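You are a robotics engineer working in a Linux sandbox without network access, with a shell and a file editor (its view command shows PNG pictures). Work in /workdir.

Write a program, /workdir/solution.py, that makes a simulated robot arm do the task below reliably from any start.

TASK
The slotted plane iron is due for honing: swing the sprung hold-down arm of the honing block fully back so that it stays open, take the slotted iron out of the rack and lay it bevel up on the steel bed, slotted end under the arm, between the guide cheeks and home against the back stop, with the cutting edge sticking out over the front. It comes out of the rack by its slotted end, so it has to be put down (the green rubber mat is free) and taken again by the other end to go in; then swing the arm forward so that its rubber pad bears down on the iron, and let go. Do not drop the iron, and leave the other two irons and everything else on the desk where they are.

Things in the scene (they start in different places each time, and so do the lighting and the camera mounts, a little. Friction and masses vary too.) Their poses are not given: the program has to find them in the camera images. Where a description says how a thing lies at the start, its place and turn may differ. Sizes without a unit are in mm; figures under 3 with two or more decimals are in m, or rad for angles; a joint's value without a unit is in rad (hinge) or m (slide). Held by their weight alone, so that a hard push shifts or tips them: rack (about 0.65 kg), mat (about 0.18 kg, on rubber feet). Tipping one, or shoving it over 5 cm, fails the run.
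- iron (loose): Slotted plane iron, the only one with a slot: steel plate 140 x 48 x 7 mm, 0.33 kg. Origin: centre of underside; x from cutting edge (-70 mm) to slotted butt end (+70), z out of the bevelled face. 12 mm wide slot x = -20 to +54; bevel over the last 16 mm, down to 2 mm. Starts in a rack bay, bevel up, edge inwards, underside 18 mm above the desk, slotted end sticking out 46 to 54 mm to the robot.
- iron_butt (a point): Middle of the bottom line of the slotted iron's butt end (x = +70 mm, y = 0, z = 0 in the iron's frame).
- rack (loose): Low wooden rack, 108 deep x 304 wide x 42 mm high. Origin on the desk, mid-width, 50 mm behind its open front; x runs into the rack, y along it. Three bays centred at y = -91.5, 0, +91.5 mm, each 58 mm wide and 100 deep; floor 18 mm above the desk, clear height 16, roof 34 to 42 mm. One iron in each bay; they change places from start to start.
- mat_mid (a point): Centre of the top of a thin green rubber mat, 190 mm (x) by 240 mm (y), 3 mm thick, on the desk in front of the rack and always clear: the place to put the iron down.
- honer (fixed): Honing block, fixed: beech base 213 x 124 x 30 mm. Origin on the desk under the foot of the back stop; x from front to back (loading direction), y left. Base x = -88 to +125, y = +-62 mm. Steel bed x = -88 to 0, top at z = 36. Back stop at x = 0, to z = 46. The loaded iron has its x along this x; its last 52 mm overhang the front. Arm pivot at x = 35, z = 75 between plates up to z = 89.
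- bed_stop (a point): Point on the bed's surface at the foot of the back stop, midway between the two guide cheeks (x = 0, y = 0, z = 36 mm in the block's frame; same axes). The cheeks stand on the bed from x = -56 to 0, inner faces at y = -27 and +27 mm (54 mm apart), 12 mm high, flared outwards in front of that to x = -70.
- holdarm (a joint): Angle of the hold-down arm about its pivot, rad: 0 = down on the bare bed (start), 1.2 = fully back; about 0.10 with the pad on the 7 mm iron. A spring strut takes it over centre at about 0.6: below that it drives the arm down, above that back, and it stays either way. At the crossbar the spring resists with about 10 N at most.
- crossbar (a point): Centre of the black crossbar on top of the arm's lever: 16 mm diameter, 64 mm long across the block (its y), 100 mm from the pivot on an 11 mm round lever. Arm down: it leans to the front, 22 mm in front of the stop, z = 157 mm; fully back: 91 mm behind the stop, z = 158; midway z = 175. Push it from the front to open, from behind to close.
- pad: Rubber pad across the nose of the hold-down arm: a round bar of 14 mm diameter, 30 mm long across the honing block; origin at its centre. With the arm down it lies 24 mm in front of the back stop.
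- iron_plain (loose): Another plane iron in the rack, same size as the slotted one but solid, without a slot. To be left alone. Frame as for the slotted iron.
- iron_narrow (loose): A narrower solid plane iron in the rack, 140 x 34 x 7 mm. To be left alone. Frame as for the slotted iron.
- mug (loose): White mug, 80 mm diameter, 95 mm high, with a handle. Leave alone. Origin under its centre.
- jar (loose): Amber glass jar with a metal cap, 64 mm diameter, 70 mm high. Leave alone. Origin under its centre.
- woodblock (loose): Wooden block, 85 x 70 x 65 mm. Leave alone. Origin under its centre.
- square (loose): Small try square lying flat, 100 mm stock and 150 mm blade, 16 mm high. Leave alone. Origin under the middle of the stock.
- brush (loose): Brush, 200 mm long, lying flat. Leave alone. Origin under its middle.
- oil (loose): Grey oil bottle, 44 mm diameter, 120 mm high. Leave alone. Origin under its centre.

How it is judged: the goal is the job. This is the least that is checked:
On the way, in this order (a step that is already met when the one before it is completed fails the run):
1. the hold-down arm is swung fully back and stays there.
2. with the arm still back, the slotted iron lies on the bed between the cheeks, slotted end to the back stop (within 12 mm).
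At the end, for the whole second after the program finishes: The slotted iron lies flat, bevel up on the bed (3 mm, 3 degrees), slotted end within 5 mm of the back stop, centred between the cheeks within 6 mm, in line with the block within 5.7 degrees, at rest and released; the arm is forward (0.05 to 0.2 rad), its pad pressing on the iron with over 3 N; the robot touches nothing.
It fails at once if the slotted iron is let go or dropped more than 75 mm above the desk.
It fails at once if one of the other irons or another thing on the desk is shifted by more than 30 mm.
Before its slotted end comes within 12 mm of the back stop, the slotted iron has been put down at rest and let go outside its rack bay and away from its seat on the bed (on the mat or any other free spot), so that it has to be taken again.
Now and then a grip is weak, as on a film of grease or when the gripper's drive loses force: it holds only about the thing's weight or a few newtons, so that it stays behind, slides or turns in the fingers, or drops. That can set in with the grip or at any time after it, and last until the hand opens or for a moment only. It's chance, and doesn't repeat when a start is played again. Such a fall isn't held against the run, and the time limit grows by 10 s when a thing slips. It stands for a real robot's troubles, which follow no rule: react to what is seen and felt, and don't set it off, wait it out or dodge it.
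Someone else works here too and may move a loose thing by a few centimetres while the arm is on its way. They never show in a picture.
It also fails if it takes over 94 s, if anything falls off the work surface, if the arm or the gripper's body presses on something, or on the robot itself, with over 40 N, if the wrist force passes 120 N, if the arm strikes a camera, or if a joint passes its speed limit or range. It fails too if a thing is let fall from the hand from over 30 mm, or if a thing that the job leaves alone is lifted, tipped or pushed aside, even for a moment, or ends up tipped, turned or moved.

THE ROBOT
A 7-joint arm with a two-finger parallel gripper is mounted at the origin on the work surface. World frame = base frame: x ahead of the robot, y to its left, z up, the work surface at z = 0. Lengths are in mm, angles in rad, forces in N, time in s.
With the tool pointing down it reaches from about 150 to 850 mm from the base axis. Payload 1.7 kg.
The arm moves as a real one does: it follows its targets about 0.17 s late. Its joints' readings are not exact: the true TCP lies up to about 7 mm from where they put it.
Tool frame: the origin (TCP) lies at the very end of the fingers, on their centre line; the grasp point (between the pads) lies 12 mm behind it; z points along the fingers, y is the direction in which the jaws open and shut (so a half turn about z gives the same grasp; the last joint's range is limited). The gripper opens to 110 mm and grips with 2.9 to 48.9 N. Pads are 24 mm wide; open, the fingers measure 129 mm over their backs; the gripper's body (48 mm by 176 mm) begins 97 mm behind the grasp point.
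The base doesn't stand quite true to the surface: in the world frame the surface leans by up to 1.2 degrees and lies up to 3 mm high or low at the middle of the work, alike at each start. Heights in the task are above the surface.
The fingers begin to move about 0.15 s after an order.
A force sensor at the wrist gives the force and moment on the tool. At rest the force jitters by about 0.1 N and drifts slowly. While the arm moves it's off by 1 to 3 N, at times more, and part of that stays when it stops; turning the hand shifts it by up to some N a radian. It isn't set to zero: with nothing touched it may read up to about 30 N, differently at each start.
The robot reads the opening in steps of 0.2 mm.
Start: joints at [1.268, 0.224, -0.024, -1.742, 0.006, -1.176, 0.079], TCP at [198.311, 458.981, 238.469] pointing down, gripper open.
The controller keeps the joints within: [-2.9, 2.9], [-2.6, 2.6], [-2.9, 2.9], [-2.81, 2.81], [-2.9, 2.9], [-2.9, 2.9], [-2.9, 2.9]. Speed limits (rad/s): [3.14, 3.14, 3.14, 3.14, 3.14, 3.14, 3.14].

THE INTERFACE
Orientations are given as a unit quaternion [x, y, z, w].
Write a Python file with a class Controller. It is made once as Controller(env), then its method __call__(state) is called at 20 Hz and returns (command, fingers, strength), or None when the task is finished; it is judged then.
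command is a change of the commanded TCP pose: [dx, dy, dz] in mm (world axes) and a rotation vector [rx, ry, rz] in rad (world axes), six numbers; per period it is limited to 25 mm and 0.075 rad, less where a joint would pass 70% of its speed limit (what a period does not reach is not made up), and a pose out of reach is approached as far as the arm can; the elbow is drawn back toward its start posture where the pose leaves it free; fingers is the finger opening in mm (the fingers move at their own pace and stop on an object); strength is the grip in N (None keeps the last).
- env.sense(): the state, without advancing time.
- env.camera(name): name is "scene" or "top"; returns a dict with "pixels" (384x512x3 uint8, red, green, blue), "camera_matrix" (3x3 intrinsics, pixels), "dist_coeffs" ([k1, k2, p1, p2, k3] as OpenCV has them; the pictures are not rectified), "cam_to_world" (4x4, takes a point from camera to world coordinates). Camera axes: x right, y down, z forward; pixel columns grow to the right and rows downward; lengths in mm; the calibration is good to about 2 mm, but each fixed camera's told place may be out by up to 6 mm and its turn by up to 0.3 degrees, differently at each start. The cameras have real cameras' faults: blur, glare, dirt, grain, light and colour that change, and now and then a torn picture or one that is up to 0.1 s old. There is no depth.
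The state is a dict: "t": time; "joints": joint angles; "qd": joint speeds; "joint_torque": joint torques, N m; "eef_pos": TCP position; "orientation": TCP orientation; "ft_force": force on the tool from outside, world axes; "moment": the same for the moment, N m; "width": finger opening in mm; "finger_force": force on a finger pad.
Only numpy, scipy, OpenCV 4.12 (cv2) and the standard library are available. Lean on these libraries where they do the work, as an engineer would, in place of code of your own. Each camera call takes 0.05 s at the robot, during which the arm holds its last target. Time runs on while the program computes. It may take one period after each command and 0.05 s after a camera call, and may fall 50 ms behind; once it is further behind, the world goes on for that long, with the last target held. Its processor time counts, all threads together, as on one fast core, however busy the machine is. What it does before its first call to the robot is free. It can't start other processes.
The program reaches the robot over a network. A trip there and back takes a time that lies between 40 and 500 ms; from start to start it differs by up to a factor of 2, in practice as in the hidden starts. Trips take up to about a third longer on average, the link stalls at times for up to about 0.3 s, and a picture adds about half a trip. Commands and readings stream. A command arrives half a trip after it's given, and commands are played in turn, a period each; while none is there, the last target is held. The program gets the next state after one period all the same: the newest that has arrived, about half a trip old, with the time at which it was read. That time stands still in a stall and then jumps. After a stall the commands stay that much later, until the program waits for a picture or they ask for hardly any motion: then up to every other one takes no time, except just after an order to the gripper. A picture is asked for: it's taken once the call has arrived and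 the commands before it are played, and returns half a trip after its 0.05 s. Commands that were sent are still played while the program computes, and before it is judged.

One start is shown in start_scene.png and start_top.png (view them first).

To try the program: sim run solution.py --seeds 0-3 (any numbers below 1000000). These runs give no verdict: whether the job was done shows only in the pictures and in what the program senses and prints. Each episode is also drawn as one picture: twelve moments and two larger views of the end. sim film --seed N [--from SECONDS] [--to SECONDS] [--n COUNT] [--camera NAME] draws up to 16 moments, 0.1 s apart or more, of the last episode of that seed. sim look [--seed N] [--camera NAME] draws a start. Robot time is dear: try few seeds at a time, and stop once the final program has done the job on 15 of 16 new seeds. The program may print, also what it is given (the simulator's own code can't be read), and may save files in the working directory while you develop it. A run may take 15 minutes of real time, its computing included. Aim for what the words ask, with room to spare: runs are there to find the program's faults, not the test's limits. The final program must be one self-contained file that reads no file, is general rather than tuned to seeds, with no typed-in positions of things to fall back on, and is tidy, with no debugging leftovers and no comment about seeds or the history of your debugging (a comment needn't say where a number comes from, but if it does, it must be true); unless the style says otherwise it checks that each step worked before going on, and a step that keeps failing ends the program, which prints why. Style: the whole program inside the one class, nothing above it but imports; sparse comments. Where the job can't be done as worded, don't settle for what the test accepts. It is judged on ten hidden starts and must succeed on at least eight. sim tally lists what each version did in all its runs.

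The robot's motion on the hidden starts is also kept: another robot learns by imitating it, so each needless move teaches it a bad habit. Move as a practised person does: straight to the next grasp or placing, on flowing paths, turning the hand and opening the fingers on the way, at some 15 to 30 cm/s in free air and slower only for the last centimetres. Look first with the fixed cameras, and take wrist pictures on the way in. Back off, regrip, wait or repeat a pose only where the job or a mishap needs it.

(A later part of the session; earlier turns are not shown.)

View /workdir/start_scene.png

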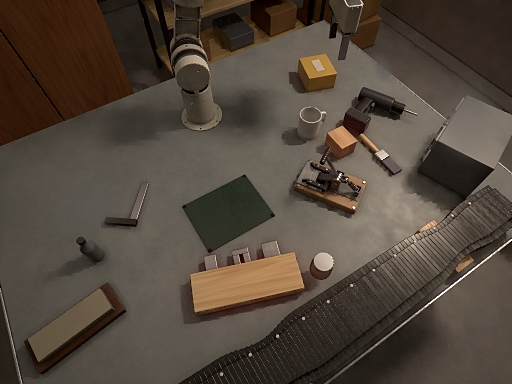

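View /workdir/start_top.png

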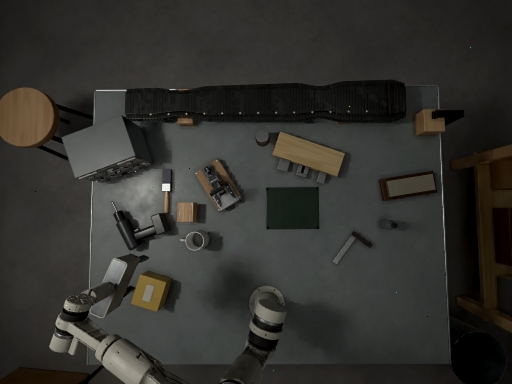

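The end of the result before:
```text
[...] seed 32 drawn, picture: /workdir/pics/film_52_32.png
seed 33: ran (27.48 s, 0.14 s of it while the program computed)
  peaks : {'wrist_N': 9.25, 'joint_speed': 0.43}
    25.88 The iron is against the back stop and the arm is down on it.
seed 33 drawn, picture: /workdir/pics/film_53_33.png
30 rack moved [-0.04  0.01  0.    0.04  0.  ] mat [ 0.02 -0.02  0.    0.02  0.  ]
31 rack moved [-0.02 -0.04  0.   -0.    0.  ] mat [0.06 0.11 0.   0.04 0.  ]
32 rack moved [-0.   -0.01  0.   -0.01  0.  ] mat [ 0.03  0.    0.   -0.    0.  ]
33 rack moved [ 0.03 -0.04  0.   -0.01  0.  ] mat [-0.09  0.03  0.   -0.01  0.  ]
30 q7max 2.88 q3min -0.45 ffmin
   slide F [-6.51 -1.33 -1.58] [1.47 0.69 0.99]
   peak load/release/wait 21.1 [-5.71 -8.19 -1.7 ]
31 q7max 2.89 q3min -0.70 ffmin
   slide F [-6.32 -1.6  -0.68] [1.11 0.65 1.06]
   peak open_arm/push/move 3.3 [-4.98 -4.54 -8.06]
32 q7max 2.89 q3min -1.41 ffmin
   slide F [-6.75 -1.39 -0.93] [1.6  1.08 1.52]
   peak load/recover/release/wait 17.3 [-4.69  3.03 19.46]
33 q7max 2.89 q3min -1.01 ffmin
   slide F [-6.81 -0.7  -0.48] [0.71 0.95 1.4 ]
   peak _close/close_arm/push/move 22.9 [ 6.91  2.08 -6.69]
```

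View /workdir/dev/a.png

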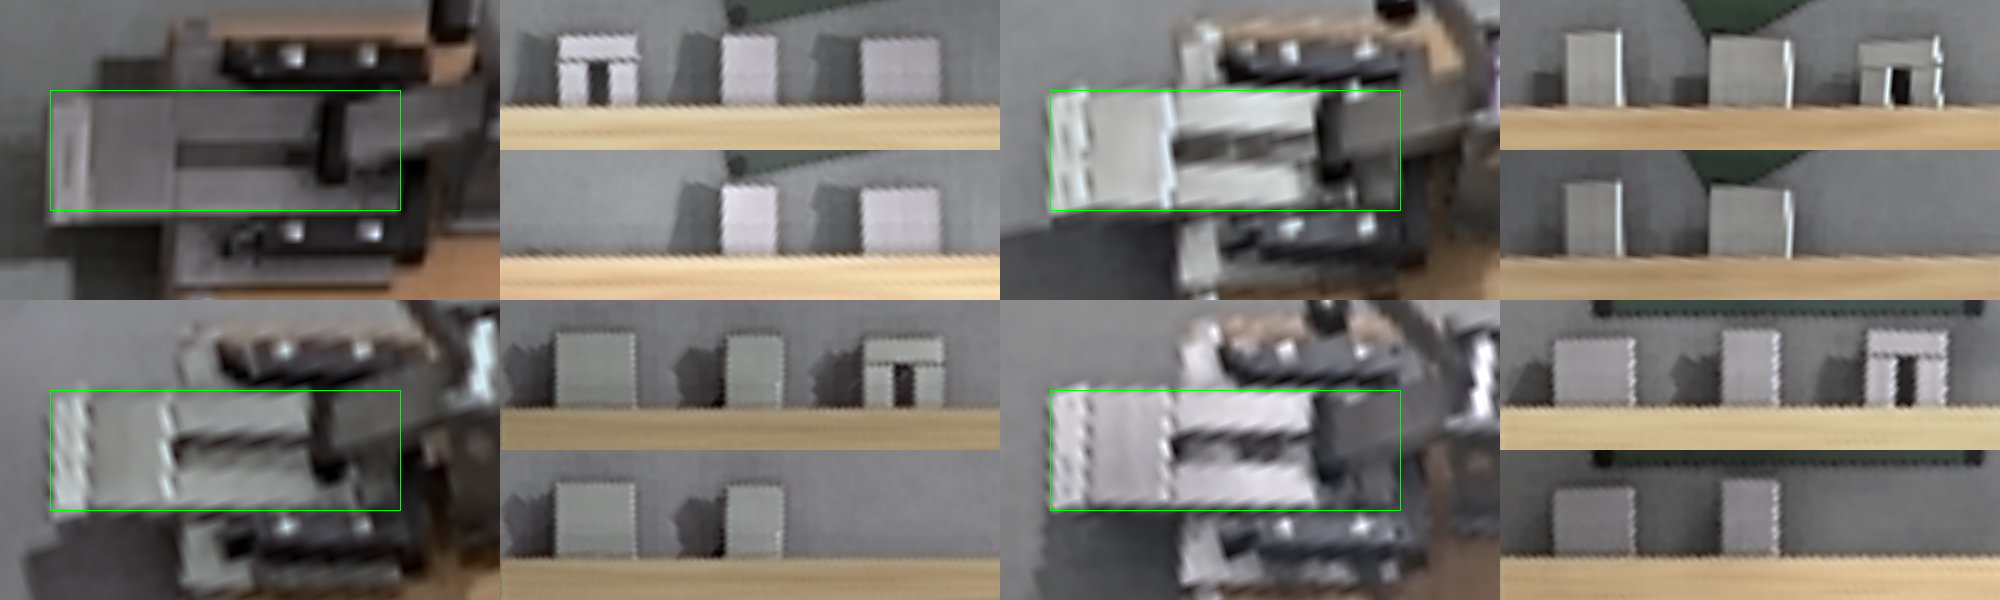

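```bash
cd /workdir && wc solution.py && cat solution.py | head -420
```

```bash
cd /workdir && sed -n '421,1000p' solution.py
```

```text
  645  4100 32958 solution.py
import cv2
import numpy as np
from numpy.lib.stride_tricks import sliding_window_view
from scipy.spatial.transform import Rotation


class Controller:
    """Loads the slotted plane iron into the honing block.

    A pose is (x, y, z, yaw, pitch) in a frame that lies in the desk. Things are placed as the scene
    camera sees them; each look also finds the gripper's body, which ties that view to the arm.
    """

    # The desk's plane in the arm's own readings, measured by touch: z = a + b x + c y.
    DESK = (4.89, -0.01803, -0.01138)

    # Shapes, as boxes (x0, x1, y0, y1, z0, z1) in each thing's own frame.
    IRON = [(-70, 70, -24, 24, 0, 7)]
    SLOT = [(-20, 54, -6, 6, 7, 7), (-20, 54, -24, 24, 7, 7)]
    RACK = [(-50, 58, -152, 152, 34, 42)]
    RACK_FLOOR = [(-50, 58, -152, 152, 0, 18)]
    MAT = [(-95, 95, -120, 120, 0, 3)]
    BLOCK = [(-88, 125, -62, 62, 0, 30), (-88, 0, -50, 50, 30, 36), (-56, 0, 27, 42, 36, 48),
             (-56, 0, -42, -27, 36, 48), (0, 12, -42, 42, 30, 46), (20, 118, -25, 25, 30, 34)]
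    PIVOT = [(-10, 55, -22, 22, 50, 89), (55, 112, -10, 10, 40, 70)]
    MUG = [(-40, 40, -40, 40, 0, 95)]
    BODY = [(-24.5, 24.5, -88, 88, 122, 202)]
    RIM = [(-19.5, 19.5, -83, 83, 202, 202)]
    WRIST = [(-25, 25, -25, 25, 203, 330)]
    HUES = np.array([[1 / 3, 1 / 3, 1 / 3], [1.5, 0, -1.5], [-0.5, 1, -0.5]])

    BUTT_GRIP, EDGE_GRIP = 47, -42  # where along the iron the pads go
    TIP_GAP = 1.6  # fingertips above the iron's underside
    OPEN, FIRM, LIGHT = 72, 48, 14
    PERIOD, FAST, CARRY, NEAR, SPIN = 0.05, 270, 190, 70, 1.25
    TRIES = 5

    def __init__(self, env):
        self.env = env
        a, b, c = self.DESK
        self.lean = Rotation.align_vectors([[-b, -c, 1]], [[0, 0, 1]])[0].as_matrix()
        self.origin = np.array([0, 0, a])
        self.target = None
        self.fingers, self.strength = 110, self.FIRM
        self.doubt = 0  # about the iron's place: 0 known, 1 after a slip, 2 not found at a first look
        self.laid = False  # whether it was set down by hand, so that its place is known unseen
        self.steps = self.job()

    def __call__(self, state):
        self.read(state)
        try:
            pose = next(self.steps)
        except StopIteration:
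            return None
        except RuntimeError as reason:
            print(f"Stopped: {reason}")
            return None
        turn = Rotation.from_matrix(self.axes(pose) @ self.aim.T).as_rotvec()
        command = np.r_[self.lean @ (pose - self.target)[:3], self.lean @ turn]
        self.target, self.aim = np.array(pose), self.axes(pose)
        return command, self.fingers, self.strength

    def read(self, state):
        self.state = state
        self.tool = self.lean.T @ Rotation.from_quat(state["orientation"]).as_matrix() * [-1, 1, -1]
        x, y, z = self.tool[:, 0]
        near = np.pi if self.target is None else self.target[3]
        yaw = near + (np.arctan2(y, x) - near + np.pi) % (2 * np.pi) - np.pi
        self.hand = np.r_[(state["eef_pos"] - self.origin) @ self.lean, yaw, np.arcsin(z)]
        self.force = state["ft_force"] @ self.lean
        self.moment = state["moment"] @ self.lean
        if self.target is None:
            self.target, self.aim = self.hand, self.tool

    # The job: each step returns what went wrong, or nothing

    def job(self):
        for step in (self.survey, self.open_arm, self.unload, self.load, self.close_arm):
            for _ in range(self.TRIES):
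                trouble = yield from step()
                if not trouble:
                    break
                print(f"{step.__name__}: {trouble}")
            else:
                raise RuntimeError(f"{step.__name__} keeps failing: {trouble}")
        print("The iron is against the back stop and the arm is down on it.")

    def open_arm(self):
        self.fingers = 0
        arc = self.arc(0, 0.85, np.pi)
        hover = self.hover(self.BUTT_GRIP)
        legs = [(self.reach(self.block, -85, 0, 175, np.pi), self.FAST), *arc,
                (self.raised(0.55 * arc[-1][0] + 0.45 * hover, 175), self.FAST, self.OPEN),
                (self.raised(hover, 90), self.FAST), (hover, 160)]
        if self.target[2] < 180:
            legs.insert(0, (self.raised(self.target, 190), self.FAST))
        felt = yield from self.push(legs)
        yield from self.look()
        if self.crossbar_back() < (-0.4 if felt else 0.3):
            return "the hold-down arm did not stay back"

    def unload(self):
        if self.doubt:
            yield from self.approach(self.BUTT_GRIP)
        trouble = yield from self.take(self.BUTT_GRIP)
        if trouble:
            return trouble
        spot = np.r_[self.mat[:2] - 18 * self.axes(self.rack)[:2, 0], 3, self.block[3], 0]
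        rest = self.reach(spot, self.BUTT_GRIP, 0, self.TIP_GAP + 0.6)
        legs = [*self.way_out(rest), (self.raised(rest, 29), self.CARRY), (self.raised(rest, 10), self.NEAR)]
        if (yield from self.move([*legs, (rest, 25)], self.carry_watch())):
            yield from self.recover()
            if self.laid and abs(self.iron[3] - spot[3]) < 0.3:
                return None
            return "the iron slipped on its way to the mat"
        yield from self.settle(3)
        self.iron, self.laid = spot, True
        yield from self.release()

    def way_out(self, rest):
        """Legs that draw the iron out of its bay and back past the ends of the other two."""
        x, y, _ = self.inner(self.rack, (self.target + self.offset)[:3])
        legs = [(self.raised(self.target, 29, level=True), self.NEAR)]
        if self.racked():
            legs = [(self.reach(self.rack, x, self.bay, 21.5 + self.TIP_GAP, np.pi), 25),
                    (self.reach(self.rack, -177, self.bay, 21.5 + self.TIP_GAP, np.pi), 130)]
        if x > -200:
            y += np.clip(self.inner(self.rack, rest[:3])[1] - y, -20, 20)
            clear = self.reach(self.rack, -215, y, 29)
            legs.append((np.r_[clear[:3], self.target[3] - 0.12, 0], 130))
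        return legs

    def load(self):
        yield from self.approach(self.EDGE_GRIP)
        trouble = yield from self.take(self.EDGE_GRIP)
        if trouble:
            return trouble
        ahead, aside = 0, 0
        if not self.on_bed():
            slipped = yield from self.move(self.way_in(), self.carry_watch())
            if not slipped:
                yield from self.look()
                ahead, aside = self.held_iron()
            if slipped or self.borne() < 0.25 or not self.holding():
                yield from self.recover()
                return "the iron slipped on its way to the block"
            if self.crossbar_back() < -0.4:
                yield from self.recover()
                raise RuntimeError("the hold-down arm has come down again")
        trouble = yield from self.slide_home(70 - self.EDGE_GRIP + ahead / 2, -aside)
        yield from (self.recover() if trouble else self.release())
        return trouble

    def way_in(self):
        """Legs that bring the iron in line with the bed, over the mug if that stands in the way."""
        goal = self.reach(self.block, -96 - (70 - self.EDGE_GRIP), 0, 46)
        gaps = []
        for pose in np.linspace(self.target, goal, 20):
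            x, y, _ = self.inner(pose + self.offset, self.mug[:3])
            gaps.append(np.hypot(max(abs(x - 42) - 70, 0), max(abs(y) - 35, 0)))
        if min(gaps) < min(90, gaps[-1] - 5):
            return [(self.raised(self.target, 115, level=True), self.CARRY),
                    (self.raised(goal, 115), self.CARRY), (goal, 130)]
        if self.support(self.outer(self.iron, [[66, -20, 0], [66, 20, 0]])).max() > 10:
            return [(self.at(self.target, 0, 0, 8), self.NEAR),
                    (self.raised(self.target, 54, level=True), self.NEAR), (self.raised(goal, 54), 110),
                    (goal, self.NEAR)]
        return [(self.raised(self.target, 20, level=True), self.NEAR),
                (self.raised(0.6 * self.target + 0.4 * goal, 44, level=True), self.CARRY), (goal, self.CARRY)]

    def slide_home(self, length, aside):
        """Feed the iron in, giving way to the cheeks, until the back stop is felt."""
        seat, frame = 36.5 + self.TIP_GAP, self.axes(self.block)
        force, moment = self.force, self.moment
        x, y, z = self.inner(self.block, (self.target + self.offset)[:3])
        turn, speed, caught = self.target[3] - self.block[3], 0.0, 0.0
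        for _ in range(round(10 / self.PERIOD)):
            actual = self.inner(self.block, (self.hand + self.offset)[:3])[0]
            butt = actual + length
            push, _, up = (self.force - force) @ frame * [-1, 1, 1]
            side = (self.moment - moment) @ frame[:, 0] / 0.2  # the wrist is 0.2 m up; steadier than the force
            if self.state["width"] < 45:
                return "the iron fell out of the fingers"
            blocked = push > 5.5 + 0.4 * max(up, 0)
            caught += self.PERIOD * blocked
            if blocked and butt > -9:
                yield self.reach(self.block, actual, y, z)
                return None
            if caught > 1.5 or blocked and butt < -76 or push > 35:
                yield self.reach(self.block, actual, y, z)
                yield from self.move([(self.reach(self.block, -length - 102, y, z), self.NEAR)])
                return "the iron does not go in between the cheeks"
            if butt > 18:
                break
            rubbing = abs(side) > 2
            speed = min(speed + 12, np.clip(-4 * (x + length), 10, 32 if rubbing or butt < -90 else 70))
            x = min(x + speed * self.PERIOD, actual + 5 if blocked else max(x, actual + speed * 0.5))
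            aside += 0.3 * np.sign(side) * rubbing
            y, turn = y + 0.4 * (aside - y), 0.7 * turn
            if x + length > -82:
                z += 0.2 * (seat + (2 if x + length < -25 else 0) - z) if up < 10 else 0.2
            yield self.reach(self.block, x, y, z, turn)
        self.along += max(butt, 0)
        return "the back stop was not felt"

    def close_arm(self):
        arc = self.arc(1.2, 0.38, 0)
        legs = [(self.reach(self.block, 20, 0, 188), self.FAST), (self.reach(self.block, 128, 0, 188), self.FAST),
                *arc, (self.at(arc[-1][0], 15, 0, 42), 160)]
        if self.target[2] < 100:
            legs[:0] = [(self.raised(self.target, 62), 150), (self.reach(self.block, -70, 0, 150), self.FAST, 0)]
        felt = yield from self.push(legs)
        yield from self.settle(4)
        self.view = self.picture("scene")
        if self.crossbar_back() > (0.4 if felt else -0.3):
            return "the hold-down arm did not come forward"

    # Handling

    def arc(self, start, end, turn):
        """Legs that scoop the crossbar along; fingers that rise too slowly would jam the lever."""
        side = 20 * np.sign(start - end)
        points = [(x + side, z - below) for (x, z), below in
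                  zip(map(self.crossbar, np.linspace(start, end, 6)), (24, 20, 17, 14, 12, 11))]
        (x, z), poses = points[0], [self.reach(self.block, x, 0, z, turn) for x, z in points]
        return [(self.reach(self.block, x + side, 0, z - 16, turn), 190), *((pose, self.NEAR) for pose in poses)]

    def push(self, legs):
        """Run the legs; true if the lever's spring was felt on the way."""
        force, moment, loads = self.force, self.moment, []

        def blocked():
            loads.append(np.linalg.norm(self.moment - moment))
            return np.linalg.norm(self.force - force) > 50

        if (yield from self.move(legs, blocked)):
            yield from self.move([(self.raised(self.hand, self.hand[2] + 40), self.NEAR)])
            raise RuntimeError("the hand met something in its way")
        return max(loads) > 0.7

    def hover(self, along):
        pose = self.reach(self.iron, along, 0, 0)
        return self.raised(pose, max(pose[2] + (16, 40, 140)[self.doubt], 56 * self.racked()), level=True)

    def approach(self, along):
        hover = self.hover(along)
        yield from self.move([(self.raised(self.target, max(hover[2] - 2, self.target[2])), 90),
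                              (hover, self.CARRY, self.OPEN)])
        yield from self.look()

    def take(self, along):
        """Find the iron from the hovering hand and grip it across its width."""
        expected = self.iron
        found = self.find_iron()
        if found and (self.doubt == 2 or np.linalg.norm((self.iron - expected) * [1, 1, 0, 100, 0]) > 30):
            self.doubt = min(self.doubt, 1)
            yield from self.approach(along)
            found = self.find_iron()
        self.doubt, self.laid = 1 if found else 2, False
        if not found:
            return "the iron is not in sight"
        gap = self.TIP_GAP if abs(self.iron[4]) < 0.05 else -2 * self.racked()
        grip = self.reach(self.iron, along, 0, gap)
        tips = self.outer(grip + self.offset, self.grid(np.array([-12, 12]), np.array([-42, -26, 26, 42]), 0))
        grip[2] += np.clip((self.support(tips) + 0.8 - tips[..., 2]).max(), 0, 3.8 - gap)
        above = self.at(grip, 0, 0, 13)
        above[2] = max(above[2], min(grip[2] + 9 + np.linalg.norm((grip - self.target)[:2]), self.target[2]))
        yield self.target
        free, self.unloaded = self.force, self.moment
        if (yield from self.move([(above, 110), (self.at(grip, 0, 0, 6), self.NEAR), (grip, 40)],
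                                 lambda: self.force[2] - free[2] > 8)):
            yield self.raised(self.target, self.hand[2] + 3)
            return "a finger came down on something"
        self.fingers, self.strength = 30, self.FIRM
        yield from self.wait(2, lambda: self.holding() or self.state["width"] < 45)
        if not self.holding():
            yield from self.release()
            return "the fingers did not close on the iron"
        self.along, self.doubt = along, 0

    def holding(self):
        return 45 < self.state["width"] < 51 and self.state["finger_force"] > 1

    def borne(self):
        """The share of the iron's overhanging weight that is felt at the wrist."""
        return (self.moment - self.unloaded) @ self.tool[:, 1] / (-0.0032 * self.along)

    def carry_watch(self):
        """A test for a slip: the pads lose their load, or the lift does not take the iron's weight."""
        start, shares = self.hand, []

        def slipped():
            if self.hand[2] > start[2] + 2.5 or shares:
                shares.append(self.borne())
                if self.state["finger_force"] < 0.9 * self.FIRM:
                    return True
            early = 9 < len(shares) < 16 and abs(self.hand[3] - start[3]) < 0.15  # turning shifts the sensor
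            return self.state["width"] < 45 or early and np.median(shares[-9:]) < 0.3

        return slipped

    def recover(self):
        """Note where a slipping iron should be, lay it down there if it is still held, and let go."""
        yield from self.wait(1, lambda: not self.holding() or self.error() < 4)
        self.iron = self.resting(self.at(self.hand + self.offset, -self.along, 0, 0))
        if self.holding():
            self.strength, free = self.LIGHT, self.force
            rest = self.reach(self.iron, self.along, 0, self.TIP_GAP + 1.2)
            legs = [(self.raised(rest, min(rest[2] + 10, self.hand[2])), 50), (rest, 14)]
            if (yield from self.move(legs, lambda: self.force[2] - free[2] > 8 or not self.holding())):
                yield self.raised(self.target, self.hand[2] + 1)
            yield from self.settle(3)
        self.doubt, self.laid = 1, self.holding()
        yield from self.release()

    def release(self):
        self.fingers = self.OPEN
        if not (yield from self.wait(2, lambda: self.state["width"] > 53)):
            raise RuntimeError("the fingers do not open")

    # Motion

    def move(self, legs, guard=None):
        """Flow through legs of (pose, speed[, opening]); true if the guard cut the move short."""
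        path, orders = [self.target], {}
        for pose, speed, *opening in legs:
            change = pose - path[-1]
            time = max(np.linalg.norm(change[:3]) / speed, np.linalg.norm(change[3:]) / self.SPIN)
            if opening:
                orders[len(path) + 4] = opening[0]
            path += list(np.linspace(path[-1], pose, int(np.ceil(time / self.PERIOD)) + 1)[1:])
        blend = np.hanning(9)[1:-1]
        path = sliding_window_view(np.pad(path, ((5, 6), (0, 0)), "edge"), 7, 0) @ blend / blend.sum()
        for i, pose in enumerate(path):
            if guard and guard():
                return True
            self.fingers = orders.get(i, self.fingers)
            yield pose
        return False

    def wait(self, seconds, done):
        for _ in range(round(seconds / self.PERIOD)):
            if done():
                return True
            yield self.target
        return False

    def error(self):
        return np.linalg.norm((self.hand - self.target) * [1, 1, 1, 100, 100])

    def settle(self, within):
        return (yield from self.wait(1.5, lambda: self.error() < within))

    # Geometry

    @staticmethod
    def axes(pose):
        c, s, cp, sp = np.cos(pose[3]), np.sin(pose[3]), np.cos(pose[4]), np.sin(pose[4])
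        return np.array([[c * cp, -s, -c * sp], [s * cp, c, -s * sp], [sp, 0, cp]])

    def outer(self, pose, points):
        return np.asarray(points, float) @ self.axes(pose).T + pose[:3]

    def inner(self, pose, points):
        return (np.asarray(points, float) - pose[:3]) @ self.axes(pose)

    def at(self, pose, x, y, z, turn=0.0):
        return np.r_[self.outer(pose, [x, y, z]), pose[3] + turn, pose[4]]

    @staticmethod
    def grid(xs, ys, z):
        return np.stack(np.broadcast_arrays(xs[:, None], ys[None], float(z)), -1)

    @staticmethod
    def raised(pose, z, level=False):
        return np.r_[pose[:2], z, pose[3], 0 if level else pose[4]]

    @staticmethod
    def crossbar(angle):
        return 35 + 100 * np.sin(angle - 0.607), 75 + 100 * np.cos(angle - 0.607)

    def reach(self, thing, x, y, z, turn=0.0):
        return self.at(thing, x, y, z, turn) - self.offset

    def support(self, points):
        """Height of the desk, mat, rack floor or block under each point."""
        height = np.zeros(points.shape[:-1])
        for boxes, pose in ((self.MAT, self.mat), (self.RACK_FLOOR, self.rack), (self.BLOCK, self.block)):
            x, y, _ = np.moveaxis(self.inner(pose, points), -1, 0)
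            for x0, x1, y0, y1, _, top in boxes:
                height = np.maximum(height, top * ((x > x0) & (x < x1) & (y > y0) & (y < y1)))
        return height

    def resting(self, iron):
        """The iron's pose with the height and pitch at which it would lie there."""
        iron = self.raised(iron, 0, level=True)
        xs = np.arange(-66, 67, 4) * 0.98
        height = self.support(self.outer(iron, self.grid(xs, np.array([-15, 0, 15]), 0))).max(1)
        balance = 8 * (height[0] == 18)  # an iron poised on the rack's lip is taken to have tipped
        rear, front = xs < balance, xs > balance
        slope = (height[front] - height[rear, None]) / (xs[front] - xs[rear, None])
        middle = height[rear, None] - slope * xs[rear, None]
        best = (middle + slope * balance).argmax()
        iron[2], iron[4] = middle.flat[best], np.arctan(slope.flat[best])
        depth = self.inner(self.rack, iron[:3])[0] + 120
        if height[0] == 18 and iron[4] < -9 / depth:  # the rack's roof holds the edge down
            iron[2], iron[4] = 18 - 9 * (70 - depth) / depth, -9 / depth
        return iron

    def in_bay(self, slot_end):
        return self.resting(self.at(self.rack, 4 - slot_end, self.bay, 0, np.pi))

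    def racked(self):
        return self.support(self.outer(self.iron, [[-68, 0, 0]]))[0] == 18

    def on_bed(self):
        return abs(self.iron[2] - 36) < 1 and abs(self.inner(self.block, self.iron[:3])[1]) < 8

    # Vision
```

```text
    def survey(self):
        views = [self.picture("scene"), self.picture("top")]
        rack, block, mat = self.rough_poses(views)
        racks = [self.match(view, self.RACK, rack, 18, 0.07)[0] for view in views]
        shift = (racks[0] - racks[1]) * [1, 1, 0, 0, 0]
        self.rack, self.offset = racks[0], shift / 2
        self.block = self.match(views[0], self.BLOCK, block + shift / 2, 15, 0.1, [(self.PIVOT, block)])[0]
        self.mat = self.match(views[0], self.MAT, mat, 18, 0.1)[0]
        slots = {y: sum(self.slot_end(view, pose, y)[1] for view, pose in zip(views, racks))
                 for y in (-91.5, 0, 91.5)}
        self.bay, runner_up = sorted(slots, key=slots.get)[:0:-1]
        if slots[self.bay] < slots[runner_up] + 0.15:
            return "no slotted iron can be made out in the rack"
        self.iron = self.in_bay(self.slot_end(views[0], self.rack, self.bay)[0])
        self.mug = self.find_mug(views, shift)
        yield self.target

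    def look(self):
        """Take a picture with the hand at rest and measure where the hand appears in it."""
        if not (yield from self.settle(1.5)):
            self.target, self.aim = self.hand, self.tool
        hand = self.target + self.offset
        for _ in range(3):
            self.view = self.picture("scene")
            seen, quality = self.match(self.view, self.BODY, hand, 15, 0, [(self.WRIST, hand)], self.RIM)
            if quality > 1.4:
                self.offset = (seen - self.target) * [1, 1, 0, 0, 0]
                return

    def cover(self):
        w = max(self.state["width"], self.fingers) / 2
        fingers = [(-14, 14, w - 4, w + 10, 0, 122), (-14, 14, -w - 10, 4 - w, 0, 122)]
        return [(self.BODY + self.WRIST + fingers, self.target + self.offset), (self.RACK, self.rack),
                (self.BLOCK[2:4], self.block), (self.MUG, self.mug)]

    def find_iron(self):
        """Bring the iron's pose up to date from the last picture; true if it is then known."""
        racked = self.racked()
        if racked:
            before = 4 - self.inner(self.rack, self.iron[:3])[0]
            self.rack = self.match(self.view, self.RACK, self.rack, 50, 0.3, self.cover()[:1])[0]
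            iron = self.iron = self.in_bay(before)
            for _ in range(2):
                end, contrast = self.slot_end(self.view, self.rack, self.bay, self.outer(iron, [54, 0, 7])[2])
                iron = self.in_bay(end)
            if contrast > 0.15 and end < 112:
                if self.doubt or abs(end - before) > 15:  # the first look was free of the hand's shadow
                    self.iron = iron
                return True
        if racked or self.doubt:
            self.mat = self.match(self.view, self.MAT, self.mat, 40, 0.25, self.cover())[0]
            sides = (-60, 0, 60) if self.doubt == 2 else (0,)
            guesses = [self.resting(self.at(self.iron, x, y, 0)) for x in (-45, 0, 45) for y in sides]
            iron, quality = max(map(self.search, guesses), key=lambda fit: fit[1])
        else:
            iron, quality = self.match(self.view, self.IRON, self.iron, 50, 0.5, self.cover(), self.SLOT)
            if abs(iron[3] - self.iron[3]) < 0.04:
                iron[3] = self.iron[3]
        if quality < 1.4:
            return self.laid
        beyond = self.inner(self.block, self.outer(iron, [70, 0, 0]))[0] if iron[2] > 30 else 0
        self.iron = self.resting(self.at(iron, -max(beyond, 0), 0, 0))
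        return True

    def held_iron(self):
        """Where the iron in the fingers is seen, relative to where the hand's pose puts it."""
        expected = self.at(self.target + self.offset, -self.along, 0, -self.TIP_GAP)
        seen, quality = self.match(self.view, self.IRON, expected, 12, 0, self.cover(), self.SLOT)
        x, y, _ = self.inner(expected, seen[:3])
        return (x, y) if quality > 1.45 and abs(y) < 9 else (0, 0)

    def search(self, guess):
        iron = self.match(self.view, self.IRON, guess, 40, 0.6, self.cover(), self.SLOT)[0]
        for _ in range(2):
            iron, quality = self.match(self.view, self.IRON, self.resting(iron), 18, 0.08, self.cover(), self.SLOT)
        return iron, quality

    def crossbar_back(self):
        """Near +1 if the dark crossbar is seen at the back, near -1 if at the front."""
        darkness = []
        for x, z in (self.crossbar(1.2), self.crossbar(0.05)):
            strip = self.outer(self.block, self.grid(x + np.arange(-30, 31), np.arange(-24, 25, 3), z))
            profile = cv2.blur(np.median(self.sample(self.view, strip).mean(2), 1)[None], (7, 1))[0] + 0.01
            darkness.append(max(1 - profile[i] / min(profile[i - 15], profile[i + 15]) for i in range(22, 39)))
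        return max(darkness[0], 0) - max(darkness[1], 0)

    def find_mug(self, views, shift):
        """The mug's bright rim, where both cameras see it."""
        xs, ys = np.arange(100, 750, 2.5), np.arange(-450, 550, 2.5)
        radius = np.linalg.norm(self.grid(np.arange(-20, 21) * 2.5, np.arange(-20, 21) * 2.5, 0), axis=2)
        ring, fits = np.float32(abs(radius - 38) < 2), []
        for view, moved in zip(views, (0, shift[:3])):
            plan = np.log(self.sample(view, self.grid(xs, ys, 95) - moved).min(2) + 0.1)
            ridge = np.clip(cv2.GaussianBlur(plan, (0, 0), 0.8) - cv2.GaussianBlur(plan, (0, 0), 2.5), -0.08, 0.08)
            fits.append(cv2.dilate(cv2.filter2D(ridge, -1, ring), np.ones((3, 3))))
        j, i = cv2.minMaxLoc(np.minimum(*fits))[3]
        return np.array([xs[i], ys[j], 0, 0, 0])

    def picture(self, name):
        shot = self.env.camera(name)
        pose = np.asarray(shot["cam_to_world"])
        view = {"eye": (pose[:3, 3] - self.origin) @ self.lean, "axes": self.lean.T @ pose[:3, :3],
                "matrix": np.asarray(shot["camera_matrix"]), "dist": shot["dist_coeffs"],
                "image": shot["pixels"].astype(np.float32)}
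        desk = self.sample(view, self.grid(np.arange(150, 750, 20), np.arange(-450, 450, 20), 0))
        view["image"] /= np.median(desk, (0, 1)) + 1
        return view

    @staticmethod
    def sample(view, points):
        p = ((points - view["eye"]) @ view["axes"]).astype(np.float32)
        x, y = p[..., 0] / p[..., 2], p[..., 1] / p[..., 2]
        k1, k2, p1, p2, k3 = map(float, view["dist"])
        r = x * x + y * y
        gain = 1 + r * (k1 + r * (k2 + r * k3)) + 2 * p1 * y + 2 * p2 * x
        (fx, _, cx), (_, fy, cy), _ = view["matrix"].tolist()
        return cv2.remap(view["image"], fx * (x * gain + p2 * r) + cx, fy * (y * gain + p1 * r) + cy,
                         cv2.INTER_LINEAR, borderMode=cv2.BORDER_REPLICATE)

    def hidden(self, view, points, things):
        blocked = np.zeros(len(points), bool)
        for boxes, pose in things:
            start = self.inner(pose, points)
            ray = self.inner(pose, view["eye"]) - start + 1e-9
            for box in boxes:
                t = (np.reshape(box, (3, 2)) + [0.1, -0.1] - start[..., None]) / ray[..., None]
                blocked |= t.min(2).max(1).clip(0) < t.max(2).min(1)
        return blocked

    def edges(self, view, boxes, pose, cover, marks):
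        points, across = [], []
        for box in [*boxes, *marks]:
            for k in (0, 1):
                low, high = box[2 - 2 * k:4 - 2 * k]
                for s in np.linspace(low + 8, high - 8, max(1, int(high - low) // 10)):
                    for side in box[2 * k:2 * k + 2]:
                        for z in box[4 if box[5] - box[4] > 7 else 5:]:
                            points.append((s, side, z) if k else (side, s, z))
                            across.append(k)
        points = np.array(points)
        seen = ~self.hidden(view, self.outer(pose, points), [(boxes, pose), *cover])
        return points[seen], np.array(across)[seen]

    def scores(self, view, points, across, pose, reach, step):
        """Edge strength under a model, for each shift of it in its own plane."""
        eye, level = self.inner(pose, view["eye"]), np.median(points[:, 2])
        flat = eye[:2] + (points - eye)[:, :2] * (level - eye[2]) / (points[:, 2:] - eye[2])
        cells, n = np.rint(flat / step).astype(int), int(np.ceil(reach / step))
        pad = int(8 / step) + 3
        low, high = cells.min(0) - n - pad, cells.max(0) + n + pad + 1
        xs, ys = (np.arange(a, b) * step for a, b in zip(low, high))
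        patch = self.sample(view, self.outer(pose, self.grid(xs, ys, level)))
        along = np.ones(2 * int(8 / step) + 1)
        slope = np.array([-1, -1, -1, 0, 1, 1, 1] if step < 1.5 else [-1, 0, 1], float)
        kernels = along / along.sum(), slope / slope.clip(0).sum()
        total = 0
        for k in (0, 1):
            change = cv2.sepFilter2D(patch, -1, kernels[k], kernels[1 - k])
            strength = np.sqrt(np.sqrt(cv2.transform(np.square(cv2.transform(change, self.HUES)), np.ones((1, 3)))))
            i, j = (cells[across == k] - low - n).T
            total = total + sliding_window_view(strength, (2 * n + 1,) * 2)[i, j].sum(0)
        return total / len(points)

    def match(self, view, boxes, pose, reach, turn, cover=(), marks=()):
        """The best pose within reach (mm) and turn (rad) of a guess, and how well it stands out."""
        typical = None
        for step in (2.5, 1.0):
            points, across = self.edges(view, boxes, pose, cover, marks)
            if len(points) < 6:
                return pose, 0.0
            fine = step / np.ptp(points[:, :2], axis=0).max() * 1.5
            count = int(np.ceil(turn / fine))
            turns = np.arange(-count, count + 1) * fine
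            score = np.array([self.scores(view, points, across, pose + [0, 0, 0, t, 0], reach, step)
                              for t in turns])
            typical = typical or np.median(score)
            best = np.array(np.unravel_index(score.argmax(), score.shape))
            peak = best - np.array(score.shape) // 2.0
            for k, unit in enumerate(np.eye(3, dtype=int)):
                if 0 < best[k] < score.shape[k] - 1:
                    a, b, c = (score[tuple(best + d * unit)] for d in (-1, 0, 1))
                    peak[k] += 0.5 * (c - a) / (2 * b - a - c + 1e-9)
            pose = self.at(pose + [0, 0, 0, peak[0] * fine, 0], peak[1] * step, peak[2] * step, 0)
            reach, turn = 3, min(turn, fine * 0.75)
        return pose, score.max() / typical

    def rough_poses(self, views):
        """Rough poses of the rack, the block and the mat, from their colours."""
        xs, ys = np.arange(150, 850, 5), np.arange(-650, 550, 5)
        local = self.grid(np.arange(-36, 37) * 5, np.arange(-36, 37) * 5, 0)

        def find(chart, areas, degrees):
            chart = np.pad(chart.astype(np.float32), 36)
            found = []
            for yaw in np.radians(degrees):
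                x, y, _ = self.inner(np.array([0, 0, 0, yaw, 0]), local).transpose(2, 0, 1)
                stencil = np.zeros(x.shape, np.float32)
                for x0, x1, y0, y1, weight in areas:
                    stencil[(x > x0) & (x < x1) & (y > y0) & (y < y1)] = weight
                _, fit, _, (j, i) = cv2.minMaxLoc(cv2.matchTemplate(chart, stencil, cv2.TM_CCORR))
                found.append((fit / stencil.clip(0).sum(), xs[i], ys[j], 0, yaw, 0))
            return np.array(max(found)[1:])

        plans = np.array([self.sample(view, self.grid(xs, ys, 36)) for view in views])
        wood = ((plans[..., 0] - plans[..., 2]) / (plans.mean(-1) + 0.25)).mean(0)
        wood = np.clip(1.5 * wood / np.percentile(wood, 98.5), 0, 1)
        rack = find(wood, [(-70, 78, -172, 172, -1), (-50, 58, -152, 152, 1)], range(-90, 90, 5))
        x, y, _ = self.inner(rack, self.grid(xs, ys, 0)).transpose(2, 0, 1)
        wood[(abs(x - 4) < 62) & (abs(y) < 160)] = 0
        block = find(wood, [(-105, 142, -80, 80, -0.5), (-88, 125, -62, 62, 1), (-90, 112, -24, 24, -0.7),
                            (-90, 10, -45, 45, -0.7)], range(-90, 120, 5))
        plan = np.mean([self.sample(view, self.grid(xs, ys, 3)) for view in views], 0)
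        green = np.clip(4 * (plan[..., 1] - plan[..., 0]) / (plan.mean(-1) + 0.1), -0.3, 1)
        mat = find(green, [(-115, 115, -140, 140, -1), (-95, 95, -120, 120, 1)], range(-90, 90, 10))
        return rack, block, mat

    def slot_end(self, view, rack, bay, height=25):
        """Where a dark slot that runs out of a bay ends, and with what contrast."""
        frame = self.at(rack, -50, bay, 0, np.pi)
        strip = self.sample(view, self.outer(frame, self.grid(np.arange(6, 130), np.arange(-21, 22), height)))
        strip = cv2.blur(strip.mean(2), (5, 5)) + 0.05
        dark = 1 - strip[:, 15:28] / np.minimum(strip[:, 2:15], strip[:, 28:41])
        means = sliding_window_view(dark.clip(0), 13, 0).mean(2)
        drop = (np.minimum(means, 2 * np.minimum.accumulate(means))[:-13] - means[13:]).max(1)
        return 18.5 + drop.argmax(), drop.max()
```

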